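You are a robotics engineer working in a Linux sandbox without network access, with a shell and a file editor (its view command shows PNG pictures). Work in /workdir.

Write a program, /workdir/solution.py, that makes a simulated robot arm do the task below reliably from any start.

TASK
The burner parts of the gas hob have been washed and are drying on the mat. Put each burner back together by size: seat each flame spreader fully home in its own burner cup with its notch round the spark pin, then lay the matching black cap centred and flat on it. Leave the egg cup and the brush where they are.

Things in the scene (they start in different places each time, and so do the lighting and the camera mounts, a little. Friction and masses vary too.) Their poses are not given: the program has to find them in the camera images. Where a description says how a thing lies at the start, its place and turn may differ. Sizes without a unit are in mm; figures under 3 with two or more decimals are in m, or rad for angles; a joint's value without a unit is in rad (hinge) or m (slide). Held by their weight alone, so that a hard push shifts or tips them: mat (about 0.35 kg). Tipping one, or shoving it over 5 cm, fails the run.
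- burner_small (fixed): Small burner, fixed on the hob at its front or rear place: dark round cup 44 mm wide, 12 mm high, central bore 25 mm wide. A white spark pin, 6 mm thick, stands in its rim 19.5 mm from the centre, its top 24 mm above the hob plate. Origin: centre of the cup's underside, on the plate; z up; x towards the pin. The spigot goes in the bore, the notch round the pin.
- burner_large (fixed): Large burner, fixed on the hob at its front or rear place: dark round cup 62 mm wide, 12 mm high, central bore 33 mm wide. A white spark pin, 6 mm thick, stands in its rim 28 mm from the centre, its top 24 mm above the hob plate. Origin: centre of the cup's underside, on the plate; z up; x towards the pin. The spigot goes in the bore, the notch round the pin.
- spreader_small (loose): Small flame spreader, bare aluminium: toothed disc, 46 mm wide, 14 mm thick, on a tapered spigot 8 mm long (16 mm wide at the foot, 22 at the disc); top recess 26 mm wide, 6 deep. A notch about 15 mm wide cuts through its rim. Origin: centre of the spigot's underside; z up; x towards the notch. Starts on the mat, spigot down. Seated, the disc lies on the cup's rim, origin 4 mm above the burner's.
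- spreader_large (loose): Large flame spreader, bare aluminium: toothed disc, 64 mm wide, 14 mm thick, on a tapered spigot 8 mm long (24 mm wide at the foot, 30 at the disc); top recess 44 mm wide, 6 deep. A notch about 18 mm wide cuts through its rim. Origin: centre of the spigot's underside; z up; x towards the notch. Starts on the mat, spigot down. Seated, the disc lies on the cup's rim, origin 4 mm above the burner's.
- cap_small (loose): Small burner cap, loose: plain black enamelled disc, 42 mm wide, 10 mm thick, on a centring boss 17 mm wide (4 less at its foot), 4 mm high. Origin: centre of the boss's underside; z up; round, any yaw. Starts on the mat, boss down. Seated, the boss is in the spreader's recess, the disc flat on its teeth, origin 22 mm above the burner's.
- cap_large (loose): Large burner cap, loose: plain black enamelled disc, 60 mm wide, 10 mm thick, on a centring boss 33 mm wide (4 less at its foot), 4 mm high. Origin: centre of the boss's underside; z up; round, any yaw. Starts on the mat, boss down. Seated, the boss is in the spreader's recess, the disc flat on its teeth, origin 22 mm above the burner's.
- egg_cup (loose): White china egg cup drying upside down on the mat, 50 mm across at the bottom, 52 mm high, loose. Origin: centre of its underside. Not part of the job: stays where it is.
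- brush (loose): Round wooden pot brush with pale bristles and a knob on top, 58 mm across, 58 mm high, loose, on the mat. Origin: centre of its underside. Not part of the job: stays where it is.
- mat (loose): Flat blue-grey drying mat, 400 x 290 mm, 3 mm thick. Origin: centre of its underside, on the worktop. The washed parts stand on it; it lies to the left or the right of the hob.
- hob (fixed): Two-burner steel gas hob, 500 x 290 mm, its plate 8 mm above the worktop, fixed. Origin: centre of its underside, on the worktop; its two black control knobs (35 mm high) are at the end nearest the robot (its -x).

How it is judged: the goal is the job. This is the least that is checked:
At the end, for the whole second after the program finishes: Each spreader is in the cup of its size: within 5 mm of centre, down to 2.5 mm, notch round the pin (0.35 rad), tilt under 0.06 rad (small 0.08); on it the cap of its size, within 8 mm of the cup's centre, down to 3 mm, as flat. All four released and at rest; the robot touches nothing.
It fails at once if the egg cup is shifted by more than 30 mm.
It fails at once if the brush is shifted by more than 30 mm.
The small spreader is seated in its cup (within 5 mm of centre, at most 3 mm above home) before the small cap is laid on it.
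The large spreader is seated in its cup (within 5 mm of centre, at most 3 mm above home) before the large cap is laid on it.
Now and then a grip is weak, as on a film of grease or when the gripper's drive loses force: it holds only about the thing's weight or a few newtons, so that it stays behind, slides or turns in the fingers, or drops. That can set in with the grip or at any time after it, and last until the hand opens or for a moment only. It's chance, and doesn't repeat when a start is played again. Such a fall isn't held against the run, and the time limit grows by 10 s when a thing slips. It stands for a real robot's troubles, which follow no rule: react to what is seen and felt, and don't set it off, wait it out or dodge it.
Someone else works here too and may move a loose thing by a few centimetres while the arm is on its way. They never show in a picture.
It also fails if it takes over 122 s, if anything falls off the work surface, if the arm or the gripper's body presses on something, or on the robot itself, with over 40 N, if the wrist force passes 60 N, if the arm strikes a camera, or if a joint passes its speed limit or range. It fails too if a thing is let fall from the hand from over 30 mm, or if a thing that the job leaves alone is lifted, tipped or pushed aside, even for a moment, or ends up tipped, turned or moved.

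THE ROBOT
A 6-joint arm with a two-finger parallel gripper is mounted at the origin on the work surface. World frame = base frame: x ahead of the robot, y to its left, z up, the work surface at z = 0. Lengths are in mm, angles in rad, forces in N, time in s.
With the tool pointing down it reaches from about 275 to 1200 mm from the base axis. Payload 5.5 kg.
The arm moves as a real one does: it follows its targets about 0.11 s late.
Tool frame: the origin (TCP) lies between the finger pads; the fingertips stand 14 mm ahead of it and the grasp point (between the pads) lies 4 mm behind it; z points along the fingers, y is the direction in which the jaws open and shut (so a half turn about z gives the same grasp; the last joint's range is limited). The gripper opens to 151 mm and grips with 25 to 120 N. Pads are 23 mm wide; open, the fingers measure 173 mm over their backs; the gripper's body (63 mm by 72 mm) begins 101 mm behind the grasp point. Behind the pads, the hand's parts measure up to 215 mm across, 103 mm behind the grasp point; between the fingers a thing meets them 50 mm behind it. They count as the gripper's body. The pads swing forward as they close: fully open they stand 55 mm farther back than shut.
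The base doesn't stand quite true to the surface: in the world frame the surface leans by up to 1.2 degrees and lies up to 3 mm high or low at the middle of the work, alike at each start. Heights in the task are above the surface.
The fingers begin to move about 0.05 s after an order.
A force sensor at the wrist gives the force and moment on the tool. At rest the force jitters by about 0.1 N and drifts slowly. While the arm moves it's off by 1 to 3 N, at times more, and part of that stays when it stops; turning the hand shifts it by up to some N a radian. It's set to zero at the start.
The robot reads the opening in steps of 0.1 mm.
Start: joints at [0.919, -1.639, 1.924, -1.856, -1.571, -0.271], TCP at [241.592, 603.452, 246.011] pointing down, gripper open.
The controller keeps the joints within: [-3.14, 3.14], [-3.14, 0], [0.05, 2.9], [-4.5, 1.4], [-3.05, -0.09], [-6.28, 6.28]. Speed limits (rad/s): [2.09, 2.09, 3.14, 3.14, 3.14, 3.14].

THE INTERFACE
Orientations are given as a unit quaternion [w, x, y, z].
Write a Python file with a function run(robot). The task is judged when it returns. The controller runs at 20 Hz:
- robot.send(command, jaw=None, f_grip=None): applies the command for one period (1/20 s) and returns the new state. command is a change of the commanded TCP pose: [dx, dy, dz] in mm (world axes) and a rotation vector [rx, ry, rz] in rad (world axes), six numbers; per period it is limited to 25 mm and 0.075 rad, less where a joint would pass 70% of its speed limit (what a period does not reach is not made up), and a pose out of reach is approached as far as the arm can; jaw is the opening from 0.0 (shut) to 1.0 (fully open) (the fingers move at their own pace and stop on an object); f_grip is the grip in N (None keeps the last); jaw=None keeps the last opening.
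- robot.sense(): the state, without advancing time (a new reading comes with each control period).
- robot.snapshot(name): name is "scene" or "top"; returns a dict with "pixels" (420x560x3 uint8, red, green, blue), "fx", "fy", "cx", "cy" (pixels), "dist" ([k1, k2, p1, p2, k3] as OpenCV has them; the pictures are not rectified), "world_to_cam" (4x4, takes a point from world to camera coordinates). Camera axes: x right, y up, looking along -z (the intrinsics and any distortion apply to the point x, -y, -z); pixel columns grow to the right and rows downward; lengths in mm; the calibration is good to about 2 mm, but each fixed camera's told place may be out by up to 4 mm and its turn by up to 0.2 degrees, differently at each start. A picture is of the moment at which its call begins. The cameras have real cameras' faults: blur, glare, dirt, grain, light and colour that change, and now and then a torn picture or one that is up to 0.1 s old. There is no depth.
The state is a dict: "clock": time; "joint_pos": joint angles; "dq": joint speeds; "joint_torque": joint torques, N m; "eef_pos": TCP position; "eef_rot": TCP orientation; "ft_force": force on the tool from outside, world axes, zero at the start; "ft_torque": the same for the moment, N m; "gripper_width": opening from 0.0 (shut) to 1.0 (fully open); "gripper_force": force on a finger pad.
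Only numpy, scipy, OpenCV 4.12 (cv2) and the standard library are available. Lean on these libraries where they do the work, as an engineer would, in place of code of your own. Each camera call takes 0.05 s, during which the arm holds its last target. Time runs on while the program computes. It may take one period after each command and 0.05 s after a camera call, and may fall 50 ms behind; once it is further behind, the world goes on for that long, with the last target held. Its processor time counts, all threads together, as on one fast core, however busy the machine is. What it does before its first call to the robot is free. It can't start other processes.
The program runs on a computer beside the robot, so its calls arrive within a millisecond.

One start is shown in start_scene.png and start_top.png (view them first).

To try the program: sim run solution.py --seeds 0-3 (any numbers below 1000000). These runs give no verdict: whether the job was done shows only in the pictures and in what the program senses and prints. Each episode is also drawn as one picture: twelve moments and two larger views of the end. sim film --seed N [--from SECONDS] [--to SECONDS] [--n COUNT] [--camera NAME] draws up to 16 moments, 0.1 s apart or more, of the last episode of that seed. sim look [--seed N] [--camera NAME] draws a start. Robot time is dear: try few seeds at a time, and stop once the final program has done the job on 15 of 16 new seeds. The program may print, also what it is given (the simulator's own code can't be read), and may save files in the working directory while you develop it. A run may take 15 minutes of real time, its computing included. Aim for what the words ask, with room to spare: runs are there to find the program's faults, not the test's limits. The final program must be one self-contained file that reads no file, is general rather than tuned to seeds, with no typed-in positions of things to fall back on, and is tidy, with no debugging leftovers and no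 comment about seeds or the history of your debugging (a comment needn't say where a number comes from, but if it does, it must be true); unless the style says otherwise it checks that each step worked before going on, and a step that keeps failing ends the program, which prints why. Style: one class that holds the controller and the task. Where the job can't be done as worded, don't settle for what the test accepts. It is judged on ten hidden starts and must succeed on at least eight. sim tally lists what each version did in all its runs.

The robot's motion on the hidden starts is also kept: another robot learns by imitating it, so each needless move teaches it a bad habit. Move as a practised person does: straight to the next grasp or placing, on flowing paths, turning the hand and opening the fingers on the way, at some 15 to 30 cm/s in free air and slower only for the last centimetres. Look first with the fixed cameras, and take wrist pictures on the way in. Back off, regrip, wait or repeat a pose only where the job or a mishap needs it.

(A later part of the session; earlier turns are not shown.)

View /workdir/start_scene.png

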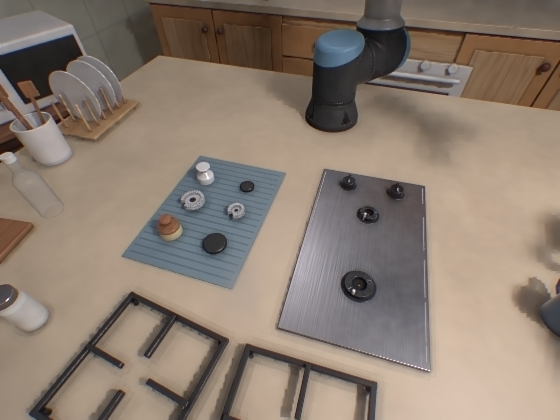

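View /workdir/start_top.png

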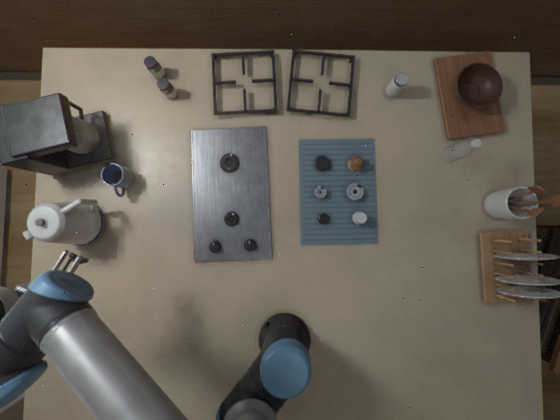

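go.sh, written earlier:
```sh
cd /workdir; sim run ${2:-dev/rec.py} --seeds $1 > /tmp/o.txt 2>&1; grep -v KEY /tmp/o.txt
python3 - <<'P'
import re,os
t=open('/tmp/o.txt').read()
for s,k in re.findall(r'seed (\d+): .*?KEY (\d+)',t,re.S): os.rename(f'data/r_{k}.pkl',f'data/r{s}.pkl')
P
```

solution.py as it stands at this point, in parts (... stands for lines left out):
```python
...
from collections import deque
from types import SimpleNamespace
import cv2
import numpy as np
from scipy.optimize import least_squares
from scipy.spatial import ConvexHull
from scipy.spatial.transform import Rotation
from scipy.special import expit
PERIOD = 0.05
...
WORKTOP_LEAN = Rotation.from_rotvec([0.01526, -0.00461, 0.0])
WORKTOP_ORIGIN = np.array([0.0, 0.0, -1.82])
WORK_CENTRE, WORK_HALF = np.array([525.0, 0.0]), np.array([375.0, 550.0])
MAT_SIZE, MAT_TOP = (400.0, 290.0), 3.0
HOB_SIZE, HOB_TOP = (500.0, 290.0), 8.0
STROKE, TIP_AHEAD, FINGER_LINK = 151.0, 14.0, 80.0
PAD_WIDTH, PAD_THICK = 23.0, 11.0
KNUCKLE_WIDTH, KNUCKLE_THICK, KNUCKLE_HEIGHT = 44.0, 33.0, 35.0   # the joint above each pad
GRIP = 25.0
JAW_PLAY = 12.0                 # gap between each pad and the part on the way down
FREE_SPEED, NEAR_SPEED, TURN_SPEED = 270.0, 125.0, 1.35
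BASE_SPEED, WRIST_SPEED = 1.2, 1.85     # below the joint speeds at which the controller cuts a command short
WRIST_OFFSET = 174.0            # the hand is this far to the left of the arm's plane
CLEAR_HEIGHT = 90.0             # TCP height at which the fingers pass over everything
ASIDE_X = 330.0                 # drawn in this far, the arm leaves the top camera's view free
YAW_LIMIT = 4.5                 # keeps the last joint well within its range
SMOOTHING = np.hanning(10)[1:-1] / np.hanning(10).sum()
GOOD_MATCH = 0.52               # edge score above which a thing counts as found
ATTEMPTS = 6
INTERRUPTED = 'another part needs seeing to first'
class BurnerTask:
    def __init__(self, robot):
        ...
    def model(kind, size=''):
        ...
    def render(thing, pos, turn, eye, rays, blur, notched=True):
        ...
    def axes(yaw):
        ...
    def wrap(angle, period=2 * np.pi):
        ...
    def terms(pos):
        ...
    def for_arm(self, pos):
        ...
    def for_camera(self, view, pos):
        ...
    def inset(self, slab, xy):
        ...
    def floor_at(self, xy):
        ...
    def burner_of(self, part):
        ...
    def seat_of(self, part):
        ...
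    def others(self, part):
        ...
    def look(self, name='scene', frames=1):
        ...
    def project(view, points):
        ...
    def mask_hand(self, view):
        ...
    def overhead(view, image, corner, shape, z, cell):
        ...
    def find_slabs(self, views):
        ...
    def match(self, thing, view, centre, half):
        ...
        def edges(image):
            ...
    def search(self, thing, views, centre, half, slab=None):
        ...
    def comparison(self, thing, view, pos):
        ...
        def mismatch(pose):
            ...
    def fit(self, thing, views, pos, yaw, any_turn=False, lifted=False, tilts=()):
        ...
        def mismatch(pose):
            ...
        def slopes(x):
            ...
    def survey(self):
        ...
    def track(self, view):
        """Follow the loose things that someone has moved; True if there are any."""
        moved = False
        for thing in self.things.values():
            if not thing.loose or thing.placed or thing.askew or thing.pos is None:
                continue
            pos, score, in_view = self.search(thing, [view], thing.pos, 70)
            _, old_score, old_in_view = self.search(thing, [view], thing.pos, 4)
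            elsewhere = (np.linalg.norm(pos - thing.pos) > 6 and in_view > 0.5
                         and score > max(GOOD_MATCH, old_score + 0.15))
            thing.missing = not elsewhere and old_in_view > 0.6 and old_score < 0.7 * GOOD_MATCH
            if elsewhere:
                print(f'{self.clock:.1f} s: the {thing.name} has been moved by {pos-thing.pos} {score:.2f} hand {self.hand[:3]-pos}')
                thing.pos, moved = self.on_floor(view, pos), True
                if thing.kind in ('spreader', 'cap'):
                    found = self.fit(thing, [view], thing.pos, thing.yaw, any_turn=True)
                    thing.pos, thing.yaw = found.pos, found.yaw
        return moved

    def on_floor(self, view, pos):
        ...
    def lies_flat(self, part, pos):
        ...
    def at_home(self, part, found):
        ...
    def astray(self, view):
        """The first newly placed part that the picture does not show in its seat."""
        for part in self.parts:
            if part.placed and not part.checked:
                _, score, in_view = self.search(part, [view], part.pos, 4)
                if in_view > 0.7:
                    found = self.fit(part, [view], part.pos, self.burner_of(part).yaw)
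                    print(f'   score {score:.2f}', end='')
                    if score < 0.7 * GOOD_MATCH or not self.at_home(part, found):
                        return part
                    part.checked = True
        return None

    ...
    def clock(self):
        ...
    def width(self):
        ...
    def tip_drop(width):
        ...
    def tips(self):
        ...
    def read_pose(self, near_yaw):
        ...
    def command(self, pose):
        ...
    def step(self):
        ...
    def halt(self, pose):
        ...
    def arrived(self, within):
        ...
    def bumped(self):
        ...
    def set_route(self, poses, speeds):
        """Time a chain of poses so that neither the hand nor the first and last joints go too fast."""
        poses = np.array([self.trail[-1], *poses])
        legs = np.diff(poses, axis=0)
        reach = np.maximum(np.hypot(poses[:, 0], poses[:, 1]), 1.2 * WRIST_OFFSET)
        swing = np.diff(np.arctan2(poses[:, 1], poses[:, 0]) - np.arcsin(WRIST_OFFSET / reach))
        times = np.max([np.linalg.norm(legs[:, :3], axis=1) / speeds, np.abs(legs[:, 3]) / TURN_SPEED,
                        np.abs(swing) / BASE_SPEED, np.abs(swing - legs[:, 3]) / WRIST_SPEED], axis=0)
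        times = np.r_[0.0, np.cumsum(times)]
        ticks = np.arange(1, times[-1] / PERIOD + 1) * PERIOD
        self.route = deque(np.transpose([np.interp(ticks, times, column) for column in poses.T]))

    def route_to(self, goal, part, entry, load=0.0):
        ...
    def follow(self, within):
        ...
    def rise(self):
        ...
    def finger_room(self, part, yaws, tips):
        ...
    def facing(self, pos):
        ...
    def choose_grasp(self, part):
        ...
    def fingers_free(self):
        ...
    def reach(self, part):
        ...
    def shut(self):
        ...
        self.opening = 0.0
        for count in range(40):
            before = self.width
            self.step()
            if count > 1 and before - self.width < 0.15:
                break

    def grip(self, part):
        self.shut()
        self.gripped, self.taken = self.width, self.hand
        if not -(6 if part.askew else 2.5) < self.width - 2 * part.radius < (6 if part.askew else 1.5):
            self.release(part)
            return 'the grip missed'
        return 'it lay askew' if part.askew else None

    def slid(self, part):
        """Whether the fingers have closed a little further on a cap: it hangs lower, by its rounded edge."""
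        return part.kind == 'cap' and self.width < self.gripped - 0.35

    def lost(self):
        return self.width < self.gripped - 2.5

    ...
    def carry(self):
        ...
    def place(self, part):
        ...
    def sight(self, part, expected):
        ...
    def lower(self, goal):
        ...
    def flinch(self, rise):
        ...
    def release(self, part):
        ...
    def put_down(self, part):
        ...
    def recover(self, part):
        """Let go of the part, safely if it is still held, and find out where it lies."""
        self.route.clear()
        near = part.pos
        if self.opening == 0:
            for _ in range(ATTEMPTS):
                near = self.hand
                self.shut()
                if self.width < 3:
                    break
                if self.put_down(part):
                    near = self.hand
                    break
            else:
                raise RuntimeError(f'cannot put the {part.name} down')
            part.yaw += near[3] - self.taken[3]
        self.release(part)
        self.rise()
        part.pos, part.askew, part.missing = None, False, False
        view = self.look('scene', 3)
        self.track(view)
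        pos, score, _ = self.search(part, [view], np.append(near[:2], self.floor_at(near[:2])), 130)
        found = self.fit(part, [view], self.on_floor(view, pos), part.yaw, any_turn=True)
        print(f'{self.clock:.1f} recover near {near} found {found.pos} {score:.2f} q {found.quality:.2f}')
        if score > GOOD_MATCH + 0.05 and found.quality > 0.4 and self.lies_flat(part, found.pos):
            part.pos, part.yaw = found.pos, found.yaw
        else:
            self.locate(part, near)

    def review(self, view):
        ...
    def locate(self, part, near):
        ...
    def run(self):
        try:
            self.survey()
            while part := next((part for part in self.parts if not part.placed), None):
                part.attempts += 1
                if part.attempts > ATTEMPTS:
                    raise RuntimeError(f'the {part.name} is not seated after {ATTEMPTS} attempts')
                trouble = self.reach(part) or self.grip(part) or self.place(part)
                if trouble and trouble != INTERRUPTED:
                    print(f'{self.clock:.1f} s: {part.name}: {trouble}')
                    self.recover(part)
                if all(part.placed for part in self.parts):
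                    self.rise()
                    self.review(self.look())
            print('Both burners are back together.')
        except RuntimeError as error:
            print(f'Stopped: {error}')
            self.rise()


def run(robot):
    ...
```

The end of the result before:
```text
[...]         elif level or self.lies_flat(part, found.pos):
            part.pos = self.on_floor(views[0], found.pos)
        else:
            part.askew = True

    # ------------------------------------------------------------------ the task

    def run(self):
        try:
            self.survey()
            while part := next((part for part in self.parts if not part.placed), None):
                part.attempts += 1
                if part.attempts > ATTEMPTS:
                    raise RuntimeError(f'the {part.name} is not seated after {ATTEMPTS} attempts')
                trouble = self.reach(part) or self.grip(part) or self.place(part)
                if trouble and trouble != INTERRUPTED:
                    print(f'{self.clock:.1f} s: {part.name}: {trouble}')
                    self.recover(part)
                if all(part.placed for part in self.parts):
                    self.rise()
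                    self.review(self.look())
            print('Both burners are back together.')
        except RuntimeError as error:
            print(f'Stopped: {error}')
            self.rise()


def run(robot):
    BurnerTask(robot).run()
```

```bash
cd /workdir && cp solution.py dev/solution_debug.py && python3 - <<'EOF'
s=open('solution.py').read()
def rep(a,b,n=1):
    global s
    assert s.count(a)==n,(a,s.count(a))
    s=s.replace(a,b)
# behaviour
rep("""        self.route = deque(np.transpose([np.interp(ticks, times, column) for column in poses.T]))
""","""        self.route = deque(np.transpose([np.interp(ticks, times, column) for column in poses.T]))
        self.waited = 0
""")
rep("""    def grip(self, part):
        self.shut()
        self.gripped, self.taken = self.width, self.hand
        if not -(6 if part.askew else 2.5) < self.width - 2 * part.radius < (6 if part.askew else 1.5):
            self.release(part)
            return 'the grip missed'
""","""    def grip(self, part):
        \"\"\"Close on the part and check that it is as wide as it should be.\"\"\"
        opening = self.opening
        self.shut()
        self.gripped, self.taken = self.width, self.hand
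        if not -(6 if part.askew else 2.5) < self.width - 2 * part.radius < (6 if part.askew else 1.5):
            self.opening = opening
            self.step()
            return 'the grip missed'
""")
rep("""            part.yaw += near[3] - self.taken[3]
        self.release(part)
        self.rise()
""","""            part.yaw += near[3] - self.taken[3]
            self.release(part)
        self.rise()
""")
rep("""            elsewhere = (np.linalg.norm(pos - thing.pos) > 6 and in_view > 0.5
                         and score > max(GOOD_MATCH, old_score + 0.15))
""","""            to_beat = old_score if old_in_view > 0.5 else GOOD_MATCH
            elsewhere = (np.linalg.norm(pos - thing.pos) > 6 and in_view > 0.5
                         and score > max(GOOD_MATCH, to_beat + 0.15))
""")
rep("""            if part.placed and not part.checked:
""","""            covered = part.kind == 'spreader' and self.things[f'cap_{part.size}'].placed
            if part.placed and not part.checked and not covered:
""")
rep("""            print(f'Stopped: {error}')
            self.rise()
""","""            print(f'Stopped: {error}')
""")
open('solution.py','w').write(s)
EOF
cat dev/late.py; cat dev/go.sh dev/rec.py; ls data | head -100
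```

```text
from off import *
def views(seed):
    log,end=pickle.load(open(f'data/r{seed}.pkl','rb')); sn=[l[1] for l in log if l[0]=='snap']
    F=Fake(dict(state=log[0][1],scene=sn[:3],top=sn[3:6])); T=S.BurnerTask(F); T.survey(); n=0
    for l in log:
        if l[0]=='snap':
            n+=1
            if n>6 and l[2]=='scene': F.d['scene']=[l[1]]; yield T,T.look(),l[1]
        else: T.state=l[1]; T.hand=T.read_pose(T.hand[3]); T.recent.append(T.hand)
if __name__=='__main__':
  rows=[]
  for seed,a,b in ((112,11.5,13),(126,11,13.2)):
    for T,v,raw in views(seed):
        if a<T.clock<b:
            th=T.things['spreader_small']; m,iv,sh=T.match(th,v,th.pos,70); print(seed,T.clock,T.search(th,[v],th.pos,70),T.search(th,[v],th.pos,4),th.pos)
            im=raw['pixels'][...,::-1].copy(); im[v.clear==0,2]=255; o=T.overhead(v,im,th.pos[:2]-71,(355,355),th.pos[2]+th.middle,.4)
            f=lambda x:cv2.cvtColor(cv2.resize(np.clip(x*255,0,255).astype(np.uint8),(355,355)),cv2.COLOR_GRAY2BGR)
            rows.append(np.vstack([o,f(m*1.5),f(iv)]))
  cv2.imwrite('pics/a.png',np.hstack(rows))
cd /workdir; sim run ${2:-dev/rec.py} --seeds $1 > /tmp/o.txt 2>&1; grep -v KEY /tmp/o.txt
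python3 - <<'P'
import re,os
t=open('/tmp/o.txt').read()
for s,k in re.findall(r'seed (\d+): .*?KEY (\d+)',t,re.S): os.rename(f'data/r_{k}.pkl',f'data/r{s}.pkl')
P
import pickle, numpy as np, types, traceback, time
S=types.ModuleType('S'); exec(compile(open('/workdir/solution.py').read(),'solution.py','exec'),S.__dict__)
class Rec:
    def __init__(s,r): s.r=r; s.log=[]
    def sense(s): x=s.r.sense(); s.log.append(('sense',x)); return x
    def send(s,c,jaw=None,f_grip=None): x=s.r.send(c,jaw=jaw,f_grip=f_grip); s.log.append(('send',x,np.array(c),jaw)); return x
    def snapshot(s,n): x=s.r.snapshot(n); s.log.append(('snap',x,n)) if sum(l[0]=='snap' for l in s.log)<75 else None; return x
def run(robot):
    np.set_printoptions(precision=2,suppress=True)
    R=Rec(robot)
    try: S.run(R)
    except Exception: print(traceback.format_exc())
    for i in range(2): robot.send(np.zeros(6))
    end=[robot.snapshot('scene') for i in range(3)]
    k='%d'%abs(end[0]['world_to_cam'][0,3]*1000)
    pickle.dump((R.log,end),open('/workdir/data/r_%s.pkl'%k,'wb')); print('KEY',k)
fits.pkl
probe.pkl
r0.pkl
r1.pkl
r10.pkl
r100.pkl
r102.pkl
r103.pkl
r106.pkl
r11.pkl
r112.pkl
r126.pkl
r2.pkl
r3.pkl
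r4.pkl
r5.pkl
r6.pkl
r7.pkl
r8.pkl
r9.pkl
r_146962.pkl
s0.pkl
s1.pkl
s10.pkl
s100.pkl
s101.pkl
s102.pkl
s103.pkl
s104.pkl
s105.pkl
s106.pkl
s107.pkl
s108.pkl
s109.pkl
s11.pkl
s110.pkl
s111.pkl
s112.pkl
s113.pkl
s114.pkl
s115.pkl
s116.pkl
s117.pkl
s118.pkl
s119.pkl
s120.pkl
s121.pkl
s122.pkl
s123.pkl
s124.pkl
s125.pkl
s126.pkl
s127.pkl
s128.pkl
s129.pkl
s2.pkl
s3.pkl
s4.pkl
s5.pkl
s6.pkl
s7.pkl
s8.pkl
s9.pkl
```

```bash
cd /workdir && cat > dev/falses.py <<'EOF'
from late import *
for seed in (0,2,3,4,5,6,7,8,9,10,11):
    log,end=pickle.load(open(f'data/r{seed}.pkl','rb')); sn=[l[1] for l in log if l[0]=='snap']
    F=Fake(dict(state=log[0][1],scene=sn[:3],top=sn[3:6])); T=S.BurnerTask(F); T.survey(); n=0; worst={}
    jaw=1
    for l in log:
        if l[0]=='snap':
            n+=1
            if n>6 and l[2]=='scene' and jaw>0:
                F.d['scene']=[l[1]]; v=T.look()
                for th in T.things.values():
                    if th.loose and not th.placed:
                        pos,sc,iv=T.search(th,[v],th.pos,70); _,os_,oiv=T.search(th,[v],th.pos,4)
                        far=np.linalg.norm(pos-th.pos)>6
                        if far or (oiv>0.6 and os_<0.45): print(f'  seed {seed} t {T.clock:.1f} {th.name} far {far} score {sc:.2f} iv {iv:.2f} old {os_:.2f} oiv {oiv:.2f}')
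                        if oiv>0.6: worst[th.name]=min(worst.get(th.name,9),os_)
                keep={k:t.pos.copy() for k,t in T.things.items()}
                if T.track(v): print('FALSE MOVE')
                for k,t in T.things.items():
                    t.pos=keep[k]
                    if t.missing: print('MISSING',k,T.clock); t.missing=False
        else:
            T.state=l[1]; T.hand=T.read_pose(T.hand[3]); T.recent.append(T.hand)
            if l[0]=='send':
                jaw=l[3]
                if jaw==0:
                    for p in T.parts:
                        if not p.placed and np.linalg.norm(p.pos[:2]-T.hand[:2])<15 and T.hand[2]<40: p.placed=True; p.pos=T.seat_of(p)
    print(seed,{k:round(float(v),2) for k,v in worst.items()})
EOF
PYTHONPATH=dev:. python3 dev/falses.py
```

```text
Traceback (most recent call last):
  File "/workdir/dev/falses.py", line 1, in <module>
    from late import *
  File "/workdir/dev/late.py", line 1, in <module>
    from off import *
  File "/workdir/dev/off.py", line 2, in <module>
    from common import *
  File "/workdir/dev/common.py", line 1, in <module>
    import pickle,cv2,numpy as np
ModuleNotFoundError: No module named 'cv2'
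```

```bash
cd /workdir && which -a python python3; cat dev/off.py | head -30; python -c "import cv2; print(cv2.__version__)"
```

```text
/bin/python
/bin/python3
import sys,time; sys.path[:0]=['dev','.']
from common import *
import solution as S
np.set_printoptions(precision=2,suppress=True,linewidth=200)
class Fake:
    def __init__(s,d): s.d=d; s.i={'scene':0,'top':0}
    def sense(s): return s.d['state']
    def snapshot(s,n): s.i[n]+=1; return s.d[n][(s.i[n]-1)%len(s.d[n])]
if __name__=='__main__':
  for seed in eval(sys.argv[1]):
    T=S.BurnerTask(Fake(load(seed))); t=time.process_time()
    try: T.survey()
    except RuntimeError as e: print(seed,e); continue
    print(seed,'%.2fs'%(time.process_time()-t),'bias',T.top_bias.ravel(),'mat',T.mat.centre,'hob',T.hob.centre)
    vs=[T.look('scene'),T.look('top')]
    for n,th in T.things.items():
        if th.kind=='knob': continue
        o=[]
        for v in vs:
            p,sc,_=T.search(th,[v],th.pos,8); m,_,sh=T.match(th,v,th.pos,250); pl=th.pos[:2]+sh
            for u in T.things.values(): m[np.linalg.norm(pl-u.pos[:2],axis=-1)<.75*(u.radius+th.radius)]=0
            m[pl[...,0]>800]=0; m[pl[...,0]<200]=0; m[abs(pl[...,1])>450]=0
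            o.append('%.2f/%.2f'%(sc,m.max()))
            if th.kind in('cap','burner','spreader'):
                f=T.fit(th,[v],p,1.,True); o.append('%s %5.2f q%.2f'%((f.pos-th.pos)[:2].round(1),T.wrap(f.yaw-th.yaw),f.quality))
        print('   %-15s'%n,th.pos[:2].round(1),'%.2f'%th.yaw,*o,sep='\t')
4.12.0
```

```bash
cd /workdir && python dev/falses.py
```

```text
  seed 0 t 3.8 cap large far True score 0.59 iv 0.38 old 0.47 oiv 0.28
  seed 0 t 9.1 egg_cup far True score 0.19 iv 0.20 old 0.04 oiv 0.02
  seed 0 t 20.4 egg_cup far True score 0.07 iv 0.35 old -0.00 oiv 0.00
0 {'spreader large': 0.78, 'cap large': 0.88, 'spreader small': 0.72, 'cap small': 0.74, 'egg_cup': 0.79, 'brush': 0.88}
  seed 2 t 4.3 cap large far True score 0.56 iv 0.37 old 0.50 oiv 0.30
  seed 2 t 4.3 egg_cup far True score 0.14 iv 0.21 old 0.01 oiv 0.01
  seed 2 t 11.4 cap large far True score 0.22 iv 0.25 old 0.09 oiv 0.07
  seed 2 t 12.2 egg_cup far True score 0.24 iv 0.60 old 0.02 oiv 0.05
  seed 2 t 18.5 cap large far True score 0.24 iv 0.17 old 0.23 oiv 0.14
2 {'spreader large': 0.7, 'cap small': 0.84, 'brush': 0.89, 'cap large': 0.9, 'spreader small': 0.69, 'egg_cup': 0.77}
  seed 3 t 2.7 brush far True score 0.59 iv 0.42 old 0.57 oiv 0.41
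  seed 3 t 3.2 spreader large far True score 0.45 iv 0.82 old 0.37 oiv 0.24
  seed 3 t 3.2 spreader small far True score 0.20 iv 0.36 old 0.00 oiv 0.00
  seed 3 t 16.6 egg_cup far True score 0.41 iv 0.98 old 0.36 oiv 0.74
MISSING egg_cup 16.575
  seed 3 t 17.2 cap small far True score 0.47 iv 0.64 old 0.00 oiv 0.00
  seed 3 t 17.2 brush far True score 0.35 iv 0.27 old 0.34 oiv 0.26
  seed 3 t 23.9 brush far True score 0.11 iv 0.09 old 0.11 oiv 0.09
3 {'spreader large': 0.74, 'cap large': 0.86, 'spreader small': 0.57, 'cap small': 0.81, 'egg_cup': 0.36, 'brush': 0.79}
  seed 4 t 4.3 spreader small far True score 0.28 iv 0.79 old 0.22 oiv 0.14
  seed 4 t 4.3 cap small far True score 0.27 iv 1.00 old 0.04 oiv 0.03
  seed 4 t 4.3 egg_cup far True score 0.20 iv 0.18 old 0.00 oiv 0.00
  seed 4 t 4.3 brush far True score 0.27 iv 0.43 old 0.03 oiv 0.02
  seed 4 t 17.9 cap small far True score 0.17 iv 1.00 old 0.02 oiv 0.02
  seed 4 t 17.9 egg_cup far True score 0.01 iv 0.09 old 0.00 oiv -0.00
  seed 4 t 17.9 brush far True score 0.22 iv 0.22 old 0.00 oiv 0.00
  seed 4 t 25.6 brush far True score 0.34 iv 0.29 old 0.32 oiv 0.20
4 {'spreader large': 0.76, 'cap large': 0.86, 'cap small': 0.89, 'egg_cup': 0.6, 'brush': 0.83, 'spreader small': 0.76}
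  seed 5 t 9.8 egg_cup far True score 0.04 iv 0.04 old 0.00 oiv 0.00
  seed 5 t 10.5 cap small far True score 0.43 iv 0.46 old 0.00 oiv 0.00
  seed 5 t 22.4 egg_cup far True score 0.35 iv 0.50 old 0.11 oiv 0.07
5 {'spreader large': 0.79, 'cap large': 0.77, 'spreader small': 0.59, 'cap small': 0.84, 'egg_cup': 0.8, 'brush': 0.83}
6 {'spreader large': 0.74, 'cap large': 0.86, 'spreader small': 0.68, 'cap small': 0.75, 'egg_cup': 0.69, 'brush': 0.72}
  seed 7 t 3.4 spreader small far True score 0.06 iv 0.20 old 0.00 oiv 0.00
7 {'spreader large': 0.77, 'cap large': 0.8, 'spreader small': 0.6, 'cap small': 0.8, 'egg_cup': 0.73, 'brush': 0.8}
  seed 8 t 23.7 brush far True score 0.24 iv 0.19 old 0.00 oiv 0.00
8 {'spreader large': 0.81, 'cap large': 0.84, 'spreader small': 0.74, 'cap small': 0.82, 'egg_cup': 0.8, 'brush': 0.85}
  seed 9 t 4.1 cap large far True score 0.43 iv 0.59 old 0.00 oiv 0.01
  seed 9 t 4.1 spreader small far True score 0.23 iv 0.48 old 0.00 oiv 0.00
  seed 9 t 4.1 brush far True score 0.27 iv 0.44 old 0.00 oiv 0.01
  seed 9 t 10.5 spreader small far True score 0.34 iv 0.58 old 0.11 oiv 0.12
  seed 9 t 22.8 egg_cup far True score 0.34 iv 0.36 old 0.24 oiv 0.14
  seed 9 t 22.8 brush far True score 0.09 iv 0.10 old 0.00 oiv 0.00
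  seed 9 t 23.4 egg_cup far True score 0.32 iv 0.81 old 0.00 oiv 0.00
9 {'spreader large': 0.71, 'cap small': 0.86, 'spreader small': 0.69, 'egg_cup': 0.84, 'brush': 0.88, 'cap large': 0.91}
  seed 10 t 3.7 brush far True score 0.18 iv 0.29 old 0.00 oiv 0.00
  seed 10 t 4.3 cap large far True score 0.02 iv 0.37 old 0.00 oiv 0.00
  seed 10 t 4.3 cap small far True score 0.65 iv 0.47 old 0.55 oiv 0.35
  seed 10 t 4.3 egg_cup far True score 0.26 iv 0.45 old 0.00 oiv 0.00
  seed 10 t 10.3 cap small far True score 0.35 iv 0.24 old 0.02 oiv 0.01
10 {'spreader large': 0.76, 'cap large': 0.87, 'spreader small': 0.7, 'egg_cup': 0.76, 'brush': 0.83, 'cap small': 0.88}
  seed 11 t 21.8 egg_cup far True score 0.31 iv 0.18 old 0.30 oiv 0.19
11 {'spreader large': 0.77, 'cap large': 0.84, 'spreader small': 0.74, 'cap small': 0.77, 'egg_cup': 0.78, 'brush': 0.82}
```

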